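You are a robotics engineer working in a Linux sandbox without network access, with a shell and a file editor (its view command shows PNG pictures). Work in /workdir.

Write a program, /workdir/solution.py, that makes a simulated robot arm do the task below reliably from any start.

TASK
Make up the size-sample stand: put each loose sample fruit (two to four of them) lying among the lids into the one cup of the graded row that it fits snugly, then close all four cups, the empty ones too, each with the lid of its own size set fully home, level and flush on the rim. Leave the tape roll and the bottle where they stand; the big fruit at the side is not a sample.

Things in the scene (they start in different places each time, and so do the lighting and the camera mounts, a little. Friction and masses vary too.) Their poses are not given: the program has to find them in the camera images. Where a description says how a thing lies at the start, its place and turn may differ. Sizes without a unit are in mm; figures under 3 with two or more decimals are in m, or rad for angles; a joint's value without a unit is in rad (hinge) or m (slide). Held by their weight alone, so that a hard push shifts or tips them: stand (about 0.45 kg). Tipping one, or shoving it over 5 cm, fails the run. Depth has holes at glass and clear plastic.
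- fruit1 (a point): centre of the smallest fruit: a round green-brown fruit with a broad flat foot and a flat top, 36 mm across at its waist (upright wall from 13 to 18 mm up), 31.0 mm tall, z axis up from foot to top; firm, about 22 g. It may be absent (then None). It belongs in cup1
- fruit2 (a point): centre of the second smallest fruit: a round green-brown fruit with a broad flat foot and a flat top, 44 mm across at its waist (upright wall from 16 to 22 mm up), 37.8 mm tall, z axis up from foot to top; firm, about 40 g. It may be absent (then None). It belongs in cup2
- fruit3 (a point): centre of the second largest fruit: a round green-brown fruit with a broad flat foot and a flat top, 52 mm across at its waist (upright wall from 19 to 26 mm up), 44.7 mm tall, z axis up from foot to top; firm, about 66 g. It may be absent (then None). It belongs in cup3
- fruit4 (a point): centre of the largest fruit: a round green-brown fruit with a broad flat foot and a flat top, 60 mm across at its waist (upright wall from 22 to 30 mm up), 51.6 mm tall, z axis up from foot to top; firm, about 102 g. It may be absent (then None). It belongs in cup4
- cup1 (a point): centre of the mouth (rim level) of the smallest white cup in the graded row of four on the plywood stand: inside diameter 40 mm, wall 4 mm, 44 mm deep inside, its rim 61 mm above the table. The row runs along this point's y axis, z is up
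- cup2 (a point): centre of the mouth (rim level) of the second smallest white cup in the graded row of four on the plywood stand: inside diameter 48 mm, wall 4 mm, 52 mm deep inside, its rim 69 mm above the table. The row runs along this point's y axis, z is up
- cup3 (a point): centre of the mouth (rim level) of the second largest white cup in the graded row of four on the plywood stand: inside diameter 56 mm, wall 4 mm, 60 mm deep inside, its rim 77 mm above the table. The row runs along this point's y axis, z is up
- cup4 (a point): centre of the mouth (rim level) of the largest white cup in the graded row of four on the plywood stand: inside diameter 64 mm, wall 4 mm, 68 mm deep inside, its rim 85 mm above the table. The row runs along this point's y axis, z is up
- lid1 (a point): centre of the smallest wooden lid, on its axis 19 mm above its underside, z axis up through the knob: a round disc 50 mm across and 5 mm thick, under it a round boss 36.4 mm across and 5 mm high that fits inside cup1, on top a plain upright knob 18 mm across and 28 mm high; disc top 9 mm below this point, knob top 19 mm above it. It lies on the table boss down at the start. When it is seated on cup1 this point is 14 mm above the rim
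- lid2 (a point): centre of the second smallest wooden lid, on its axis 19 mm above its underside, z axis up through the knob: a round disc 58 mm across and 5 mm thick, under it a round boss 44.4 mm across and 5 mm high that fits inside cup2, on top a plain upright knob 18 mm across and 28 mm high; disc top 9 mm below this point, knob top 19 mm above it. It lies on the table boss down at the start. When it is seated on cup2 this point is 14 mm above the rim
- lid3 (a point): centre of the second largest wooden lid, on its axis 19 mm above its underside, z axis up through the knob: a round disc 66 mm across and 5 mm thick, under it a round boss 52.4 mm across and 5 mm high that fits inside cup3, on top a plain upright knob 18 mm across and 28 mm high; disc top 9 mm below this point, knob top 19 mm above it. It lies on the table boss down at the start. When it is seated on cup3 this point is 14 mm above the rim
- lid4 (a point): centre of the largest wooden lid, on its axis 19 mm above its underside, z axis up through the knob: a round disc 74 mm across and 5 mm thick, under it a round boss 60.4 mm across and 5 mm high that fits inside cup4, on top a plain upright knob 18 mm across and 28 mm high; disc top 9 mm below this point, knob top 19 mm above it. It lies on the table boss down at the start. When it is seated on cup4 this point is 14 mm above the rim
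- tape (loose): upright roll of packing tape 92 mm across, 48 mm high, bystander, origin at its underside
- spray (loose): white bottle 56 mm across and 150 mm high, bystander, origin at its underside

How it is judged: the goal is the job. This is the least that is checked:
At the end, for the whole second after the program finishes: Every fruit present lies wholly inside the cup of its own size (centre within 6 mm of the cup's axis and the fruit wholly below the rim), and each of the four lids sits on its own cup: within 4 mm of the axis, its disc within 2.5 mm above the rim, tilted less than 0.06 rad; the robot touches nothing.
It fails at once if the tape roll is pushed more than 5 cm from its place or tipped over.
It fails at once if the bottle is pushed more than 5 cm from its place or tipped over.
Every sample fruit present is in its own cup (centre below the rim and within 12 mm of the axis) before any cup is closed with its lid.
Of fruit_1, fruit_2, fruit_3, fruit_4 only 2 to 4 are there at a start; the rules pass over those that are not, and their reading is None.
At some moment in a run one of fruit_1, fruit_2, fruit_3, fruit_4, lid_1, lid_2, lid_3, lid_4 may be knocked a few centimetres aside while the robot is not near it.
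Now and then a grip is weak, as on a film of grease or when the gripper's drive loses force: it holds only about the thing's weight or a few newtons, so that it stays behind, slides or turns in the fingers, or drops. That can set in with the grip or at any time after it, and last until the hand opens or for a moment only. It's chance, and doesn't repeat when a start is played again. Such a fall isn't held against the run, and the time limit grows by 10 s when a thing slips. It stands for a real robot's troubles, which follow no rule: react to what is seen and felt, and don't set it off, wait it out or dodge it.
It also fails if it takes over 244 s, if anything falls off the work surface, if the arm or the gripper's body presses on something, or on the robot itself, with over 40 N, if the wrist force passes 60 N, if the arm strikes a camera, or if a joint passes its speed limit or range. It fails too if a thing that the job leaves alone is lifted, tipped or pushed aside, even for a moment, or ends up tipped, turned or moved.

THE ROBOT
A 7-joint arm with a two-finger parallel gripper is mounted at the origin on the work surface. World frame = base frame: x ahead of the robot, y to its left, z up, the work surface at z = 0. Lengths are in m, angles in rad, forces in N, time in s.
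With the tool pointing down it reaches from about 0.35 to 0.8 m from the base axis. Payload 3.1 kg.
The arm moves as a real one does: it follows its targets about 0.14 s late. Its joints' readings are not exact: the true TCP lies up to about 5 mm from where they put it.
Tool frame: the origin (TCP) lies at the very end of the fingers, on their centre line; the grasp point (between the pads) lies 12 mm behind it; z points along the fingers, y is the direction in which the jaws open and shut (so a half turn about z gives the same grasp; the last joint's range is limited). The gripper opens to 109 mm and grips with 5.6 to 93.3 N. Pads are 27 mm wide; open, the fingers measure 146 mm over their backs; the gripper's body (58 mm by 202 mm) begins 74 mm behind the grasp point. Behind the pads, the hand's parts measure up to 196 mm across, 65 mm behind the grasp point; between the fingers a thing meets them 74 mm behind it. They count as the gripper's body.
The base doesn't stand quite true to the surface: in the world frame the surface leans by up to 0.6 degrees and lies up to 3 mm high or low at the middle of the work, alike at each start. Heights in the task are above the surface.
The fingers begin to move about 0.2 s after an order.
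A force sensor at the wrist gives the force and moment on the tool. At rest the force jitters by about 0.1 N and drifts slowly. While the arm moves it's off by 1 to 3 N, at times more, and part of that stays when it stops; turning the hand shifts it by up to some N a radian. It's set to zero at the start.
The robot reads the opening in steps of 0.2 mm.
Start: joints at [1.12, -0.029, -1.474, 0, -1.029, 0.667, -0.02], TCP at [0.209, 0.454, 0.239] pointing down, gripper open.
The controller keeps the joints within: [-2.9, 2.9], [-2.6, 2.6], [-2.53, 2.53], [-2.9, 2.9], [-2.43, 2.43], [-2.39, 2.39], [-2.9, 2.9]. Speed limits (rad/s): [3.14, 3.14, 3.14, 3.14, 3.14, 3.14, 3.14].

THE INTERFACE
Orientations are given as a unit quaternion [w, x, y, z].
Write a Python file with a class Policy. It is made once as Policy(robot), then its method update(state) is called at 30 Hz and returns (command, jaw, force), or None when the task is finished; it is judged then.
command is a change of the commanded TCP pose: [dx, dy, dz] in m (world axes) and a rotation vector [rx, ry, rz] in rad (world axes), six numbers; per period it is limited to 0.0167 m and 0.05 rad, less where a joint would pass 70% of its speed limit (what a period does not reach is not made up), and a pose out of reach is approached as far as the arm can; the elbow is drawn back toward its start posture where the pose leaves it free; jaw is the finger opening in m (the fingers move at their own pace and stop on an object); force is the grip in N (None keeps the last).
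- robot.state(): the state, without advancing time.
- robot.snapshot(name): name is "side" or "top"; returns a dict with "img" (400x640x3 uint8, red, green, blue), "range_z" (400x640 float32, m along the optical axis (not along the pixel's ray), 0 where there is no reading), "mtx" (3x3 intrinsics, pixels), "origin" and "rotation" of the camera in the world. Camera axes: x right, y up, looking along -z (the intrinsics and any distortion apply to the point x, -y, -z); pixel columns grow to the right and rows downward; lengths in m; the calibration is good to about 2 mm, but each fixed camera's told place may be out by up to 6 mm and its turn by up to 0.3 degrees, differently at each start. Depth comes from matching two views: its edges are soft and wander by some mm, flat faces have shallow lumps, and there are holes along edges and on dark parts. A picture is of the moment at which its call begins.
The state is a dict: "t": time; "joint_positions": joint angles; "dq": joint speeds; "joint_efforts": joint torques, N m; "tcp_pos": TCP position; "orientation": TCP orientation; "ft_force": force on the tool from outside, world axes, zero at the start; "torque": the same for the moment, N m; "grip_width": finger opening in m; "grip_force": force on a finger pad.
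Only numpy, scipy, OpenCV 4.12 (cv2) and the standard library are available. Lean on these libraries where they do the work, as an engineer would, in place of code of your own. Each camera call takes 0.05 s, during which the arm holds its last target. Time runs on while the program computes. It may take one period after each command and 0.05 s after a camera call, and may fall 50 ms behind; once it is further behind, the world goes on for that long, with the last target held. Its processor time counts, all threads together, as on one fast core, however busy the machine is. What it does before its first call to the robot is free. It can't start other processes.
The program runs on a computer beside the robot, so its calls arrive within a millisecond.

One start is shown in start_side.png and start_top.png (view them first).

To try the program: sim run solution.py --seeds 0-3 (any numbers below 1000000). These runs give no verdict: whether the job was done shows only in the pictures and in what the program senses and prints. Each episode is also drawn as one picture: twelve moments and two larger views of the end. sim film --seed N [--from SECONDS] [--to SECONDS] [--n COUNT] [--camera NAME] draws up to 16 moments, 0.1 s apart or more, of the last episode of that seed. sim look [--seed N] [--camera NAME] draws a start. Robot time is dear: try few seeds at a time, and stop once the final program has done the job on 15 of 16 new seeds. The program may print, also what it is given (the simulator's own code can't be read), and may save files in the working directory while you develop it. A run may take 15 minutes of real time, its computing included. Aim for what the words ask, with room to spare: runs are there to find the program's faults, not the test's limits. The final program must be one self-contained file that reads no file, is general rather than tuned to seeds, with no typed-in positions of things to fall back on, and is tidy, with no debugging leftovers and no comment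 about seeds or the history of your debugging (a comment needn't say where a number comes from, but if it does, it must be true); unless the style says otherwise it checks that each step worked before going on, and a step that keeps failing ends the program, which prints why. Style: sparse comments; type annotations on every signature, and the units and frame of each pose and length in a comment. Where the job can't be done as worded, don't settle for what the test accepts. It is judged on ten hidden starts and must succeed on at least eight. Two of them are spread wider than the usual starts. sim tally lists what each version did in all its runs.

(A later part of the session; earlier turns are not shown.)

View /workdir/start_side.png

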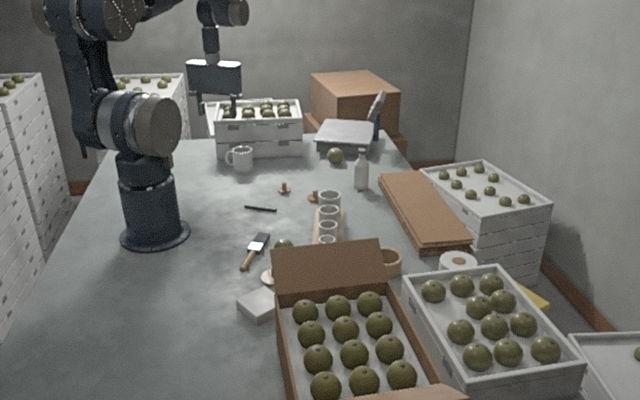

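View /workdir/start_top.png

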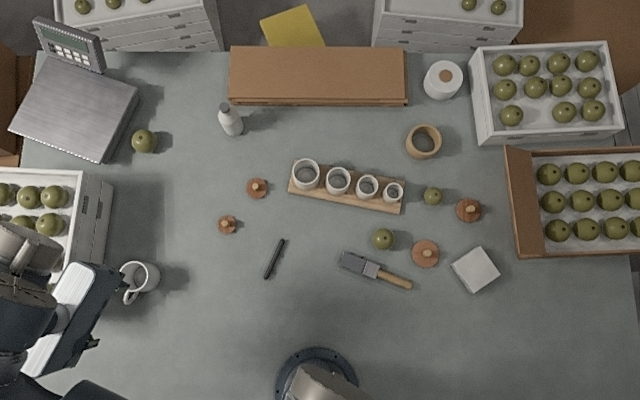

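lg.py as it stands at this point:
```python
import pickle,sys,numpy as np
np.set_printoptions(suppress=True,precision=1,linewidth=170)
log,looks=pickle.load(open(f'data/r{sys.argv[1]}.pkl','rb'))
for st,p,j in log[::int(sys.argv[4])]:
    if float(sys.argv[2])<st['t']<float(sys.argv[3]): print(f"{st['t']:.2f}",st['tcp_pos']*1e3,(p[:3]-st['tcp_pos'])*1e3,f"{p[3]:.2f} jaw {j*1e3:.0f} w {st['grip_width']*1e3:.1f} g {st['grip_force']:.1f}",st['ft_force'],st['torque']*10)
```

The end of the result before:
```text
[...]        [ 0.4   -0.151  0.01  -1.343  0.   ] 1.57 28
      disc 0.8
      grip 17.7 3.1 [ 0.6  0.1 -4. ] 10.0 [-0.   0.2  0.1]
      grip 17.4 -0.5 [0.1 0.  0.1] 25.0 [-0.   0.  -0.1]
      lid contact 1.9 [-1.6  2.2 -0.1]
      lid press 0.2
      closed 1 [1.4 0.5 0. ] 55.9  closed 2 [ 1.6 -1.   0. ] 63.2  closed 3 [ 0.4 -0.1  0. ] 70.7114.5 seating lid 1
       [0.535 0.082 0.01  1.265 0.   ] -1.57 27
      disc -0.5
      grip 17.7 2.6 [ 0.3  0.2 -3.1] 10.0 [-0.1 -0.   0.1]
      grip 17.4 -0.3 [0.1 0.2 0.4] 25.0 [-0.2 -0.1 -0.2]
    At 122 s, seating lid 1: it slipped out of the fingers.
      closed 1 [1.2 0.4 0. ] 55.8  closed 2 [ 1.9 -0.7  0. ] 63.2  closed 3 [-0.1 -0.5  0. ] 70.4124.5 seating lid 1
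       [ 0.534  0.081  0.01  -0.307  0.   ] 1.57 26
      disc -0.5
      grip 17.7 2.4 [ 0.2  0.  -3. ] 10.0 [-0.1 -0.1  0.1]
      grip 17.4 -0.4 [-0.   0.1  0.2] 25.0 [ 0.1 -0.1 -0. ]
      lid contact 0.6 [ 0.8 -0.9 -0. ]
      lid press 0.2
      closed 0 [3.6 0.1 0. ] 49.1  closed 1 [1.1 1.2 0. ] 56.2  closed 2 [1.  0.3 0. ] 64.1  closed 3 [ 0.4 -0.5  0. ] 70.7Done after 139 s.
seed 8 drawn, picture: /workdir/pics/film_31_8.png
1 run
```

```bash
cd /workdir; python3 lg.py 247822 112.5 119.5 4; sim film --seed 5 --from 27 --to 36 --n 12 --camera side
```

View /workdir/pics/film_30_5.png

```text
112.51 [ 412.9 -241.6   10.2] [ 0.2 -0.1  0. ] -1.42 jaw 44 w 43.9 g 0.0 [ 2.2 -2.3 -0.4] [-1.9 -1.2  1.3]
112.64 [ 412.9 -241.6   10.2] [ 0.3 -0.1  0. ] -1.60 jaw 44 w 43.9 g 0.0 [ 1.9 -2.7  0.1] [-2.2 -1.1  1.5]
112.78 [ 412.9 -241.5   10.2] [ 0.3 -0.1  0. ] -1.70 jaw 44 w 43.9 g 0.0 [ 1.5 -3.9 -0.3] [-2.5 -0.8  1.5]
112.91 [ 412.9 -241.6   10.2] [ 0.3 -0.1  0. ] -1.71 jaw 44 w 43.9 g 0.0 [ 1.6 -3.5 -0.3] [-2.7 -0.9  1.3]
113.04 [ 412.9 -241.6   10.2] [ 0.3 -0.1  0. ] -1.71 jaw 44 w 43.9 g 0.0 [ 1.5 -3.7 -0.3] [-2.6 -0.6  1.5]
113.17 [ 413.  -241.6   10.2] [ 0.2 -0.   0. ] -1.71 jaw 0 w 43.9 g 0.0 [ 1.6 -3.6 -0.6] [-2.4 -0.6  1.6]
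113.31 [ 413.1 -241.7   10.2] [ 0.   0.1 -0. ] -1.71 jaw 0 w 41.7 g 0.0 [ 1.4 -3.6 -0.4] [-2.6 -0.7  1.5]
113.44 [ 413.2 -241.7   10.4] [-0.   0.1 -0.1] -1.71 jaw 0 w 18.9 g 0.0 [ 1.5 -3.5 -0.5] [-2.6 -0.8  1.4]
113.58 [ 413.2 -241.7   10.4] [-0.   0.1 -0.1] -1.71 jaw 0 w 17.4 g 25.0 [ 1.2 -3.5 -0.3] [-2.5 -0.6  1.5]
113.77 [ 413.2 -241.7   10.4] [-0.   0.1  3.6] -1.71 jaw 0 w 17.4 g 25.0 [ 1.5 -3.7 -0.9] [-2.6 -0.8  1.5]
113.90 [ 412.3 -241.2   12.1] [ 0.9 -0.4 16.7] -1.71 jaw 0 w 17.4 g 25.0 [ 1.9 -3.8 -1.7] [-2.8 -1.2  1.5]
114.03 [ 411.1 -240.4   24. ] [ 4.5  5.6 23.9] -1.70 jaw 0 w 17.4 g 25.0 [ 1.2 -3.4 -2.7] [-2.2 -0.4  1.5]
114.17 [ 415.7 -238.6   45. ] [11.5 36.4 16.9] -1.69 jaw 0 w 17.7 g 8.5 [ 0.9 -5.8 -0.2] [-5.4 -0.3  1.4]
114.30 [ 425.7 -212.4   60.7] [19.6 60.7 11.3] -1.68 jaw 0 w 17.4 g 25.0 [ 0.9 -5.5 -1. ] [-4.9  0.2  1.6]
114.43 [ 443.  -165.    71.9] [20.8 65.2  9.9] -1.66 jaw 0 w 17.4 g 25.0 [ 1.1 -4.3 -1.8] [-2.8 -1.   1.6]
114.57 [ 461.1 -112.5   81.6] [21.3 64.6 10. ] -1.64 jaw 0 w 17.4 g 25.0 [ 1.5 -3.2 -2. ] [-2.5 -0.8  1.6]
114.70 [479.8 -60.3  92.5] [21.2 64.4  9. ] -1.62 jaw 0 w 17.4 g 25.0 [ 1.5 -2.7 -1.6] [-2.7 -0.8  1.7]
114.83 [497.4  -8.2 101.9] [22.6 63.8  9.4] -1.61 jaw 0 w 17.4 g 25.0 [ 0.8 -3.3 -1.5] [-2.5 -0.8  1.5]
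114.97 [515.9  43.5 111.6] [31.6 53.5 10. ] -1.59 jaw 0 w 17.4 g 25.0 [ 0.7 -4.1 -1.2] [-2.1 -0.3  1.5]
115.10 [540.1  88.7 122.1] [53.5 21.   9.8] -1.57 jaw 0 w 17.4 g 25.0 [-0.1 -1.   0.9] [0.2 1.2 1.6]
115.23 [581.4 110.  132.6] [61.8 -3.5  6.5] -1.55 jaw 0 w 17.4 g 25.0 [ 0.6 -1.5 -1. ] [-0.   0.5  1.3]
115.37 [631.8 110.2 138.9] [35.9 -5.8 -5.9] -1.55 jaw 0 w 17.4 g 25.0 [ 2.9 -2.8 -0.2] [-1.9 -2.8  1.5]
115.50 [662.6 106.1 133. ] [  7.6  -2.  -16.1] -1.55 jaw 0 w 17.4 g 25.0 [ 4.9 -3.8  0.3] [-2.9 -3.8  1.5]
115.63 [666.1 105.1 117.6] [  4.2  -0.9 -10.6] -1.55 jaw 0 w 17.4 g 25.0 [ 1.4 -3.5 -2.2] [-2.6 -0.3  1.5]
115.77 [667.7 105.  108.7] [ 2.6 -0.9 -3.1] -1.55 jaw 0 w 17.4 g 25.0 [ 1.8 -3.8 -2.2] [-2.4 -1.1  1.6]
115.90 [669.6 104.7 107.3] [ 0.7 -0.5 -1.7] -1.55 jaw 0 w 17.4 g 25.0 [ 1.5 -3.1 -1. ] [-2.5 -0.7  1.5]
116.03 [670.3 104.3 107. ] [-0.  -0.2 -1.5] -1.55 jaw 0 w 17.4 g 25.0 [ 1.6 -3.2 -0.7] [-2.4 -0.7  1.4]
116.17 [670.1 104.1 105.9] [ 0.2  0.  -2.2] -1.55 jaw 0 w 17.4 g 25.0 [ 1.4 -3.4 -1.2] [-2.5 -0.8  1.5]
116.30 [670.6 104.1 104.9] [-0.3  0.  -3.6] -1.55 jaw 0 w 17.4 g 25.0 [ 1.2 -3.2 -1. ] [-2.5 -0.9  1.5]
116.43 [670.5 104.1 102.3] [-0.3  0.1 -3.3] -1.55 jaw 0 w 17.4 g 25.0 [ 2.  -3.5 -0.8] [-2.5 -0.9  1.4]
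116.57 [670.1 104.   99.3] [ 0.2  0.1 -2.8] -1.55 jaw 0 w 17.4 g 25.0 [ 1.7 -3.6 -1.1] [-2.6 -0.8  1.6]
116.70 [670.3 104.   97.1] [-0.   0.1 -2.9] -1.55 jaw 0 w 17.4 g 25.0 [ 1.5 -3.4 -0.9] [-2.4 -1.   1.5]
116.83 [670.3 104.   94.7] [-0.   0.1 -2.9] -1.55 jaw 0 w 17.4 g 25.0 [ 1.7 -3.3 -1.1] [-2.5 -0.9  1.6]
116.97 [670.2 104.   92.3] [ 0.   0.1 -2.9] -1.55 jaw 0 w 17.4 g 25.0 [ 1.6 -3.4 -0.9] [-2.4 -0.7  1.6]
117.10 [670.2 104.4  90.6] [ 0.1 -0.3  3. ] -1.55 jaw 0 w 17.4 g 25.0 [ 0.2 -2.2  4.5] [-0.6  3.   1.7]
117.23 [670.2 104.6  90.3] [ 0.1 -0.4  3.2] -1.55 jaw 0 w 17.4 g 25.0 [-0.4 -1.6  4.3] [-0.2  4.4  1.5]
117.37 [670.1 104.3  91.2] [ 0.2 -0.2  0.9] -1.55 jaw 23 w 17.4 g 25.0 [ 1.2 -3.  -1.1] [-1.2  0.6  1.5]
117.50 [670.  104.3  91.1] [ 0.2 -0.2  0.9] -1.55 jaw 23 w 17.4 g 25.0 [ 1.4 -2.9 -0.8] [-1.  -0.1  1.5]
117.63 [670.1 104.1  91.3] [ 0.2 -0.   0.8] -1.55 jaw 23 w 22.2 g 0.0 [ 1.6 -3.5 -0.7] [-2.7 -0.7  1.4]
117.77 [670.2 104.1  91.7] [ 0.1 -0.   0.4] -1.55 jaw 23 w 22.9 g 0.0 [ 1.7 -3.  -0.3] [-2.3 -0.9  1.4]
117.90 [670.2 104.2  92. ] [ 0.  -0.  -0.9] -1.55 jaw 23 w 23.0 g 0.0 [ 1.6 -3.3 -0.6] [-2.5 -0.8  1.4]
118.03 [670.2 104.1  91.9] [ 0.1 -0.  -2.1] -1.55 jaw 23 w 23.0 g 0.0 [ 1.4 -3.5 -0.6] [-2.5 -0.6  1.5]
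118.17 [671.1 104.3  92. ] [-0.8 -0.1 -3.5] -1.55 jaw 23 w 23.0 g 0.0 [ 2.1 -3.5 -0.4] [-2.5 -0.9  1.6]
118.30 [670.5 104.2  90.1] [-0.3 -0.1 -2.9] -1.55 jaw 23 w 23.0 g 0.0 [ 1.7 -3.5 -0.8] [-2.4 -0.8  1.5]
118.43 [669.8 104.1  87.6] [ 0.4  0.  -1.7] -1.55 jaw 23 w 23.0 g 0.0 [ 1.8 -3.1 -0.2] [-2.4 -0.8  1.5]
118.57 [670.1 104.1  86.3] [ 0.1 -0.  -1.7] -1.55 jaw 23 w 23.0 g 0.0 [ 1.8 -3.7 -0.5] [-2.3 -0.9  1.4]
118.70 [670.2 104.1  84.9] [ 0.1  0.1 -1.7] -1.55 jaw 23 w 23.0 g 1.0 [ 1.6 -3.4  1.1] [-2.6 -0.8  1.5]
118.83 [670.3 104.   84.6] [-0.1  0.1  3. ] -1.55 jaw 23 w 23.0 g 2.7 [ 0.1 -3.4  5. ] [-2.5  2.5  1.4]
118.97 [669.4 103.9  82.6] [0.9 0.2 5. ] -1.55 jaw 23 w 23.0 g 0.0 [ 0.9 -3.3 -1.4] [-2.6  0.   1.6]
119.10 [670.4 104.   85.7] [-0.2  0.1  0.4] -1.55 jaw 0 w 23.0 g 0.0 [ 1.9 -3.4 -0.5] [-2.4 -1.2  1.4]
119.23 [670.6 104.1  86.2] [-0.4  0.  -0.1] -1.55 jaw 0 w 23.0 g 0.0 [ 1.8 -3.1 -0.8] [-2.3 -1.2  1.6]
119.37 [670.3 104.   86.2] [-0.1  0.1 -0.1] -1.55 jaw 0 w 17.5 g 25.1 [ 1.7 -3.2 -1.1] [-2.4 -1.   1.5]
picture: /workdir/pics/part_2_5.png
```

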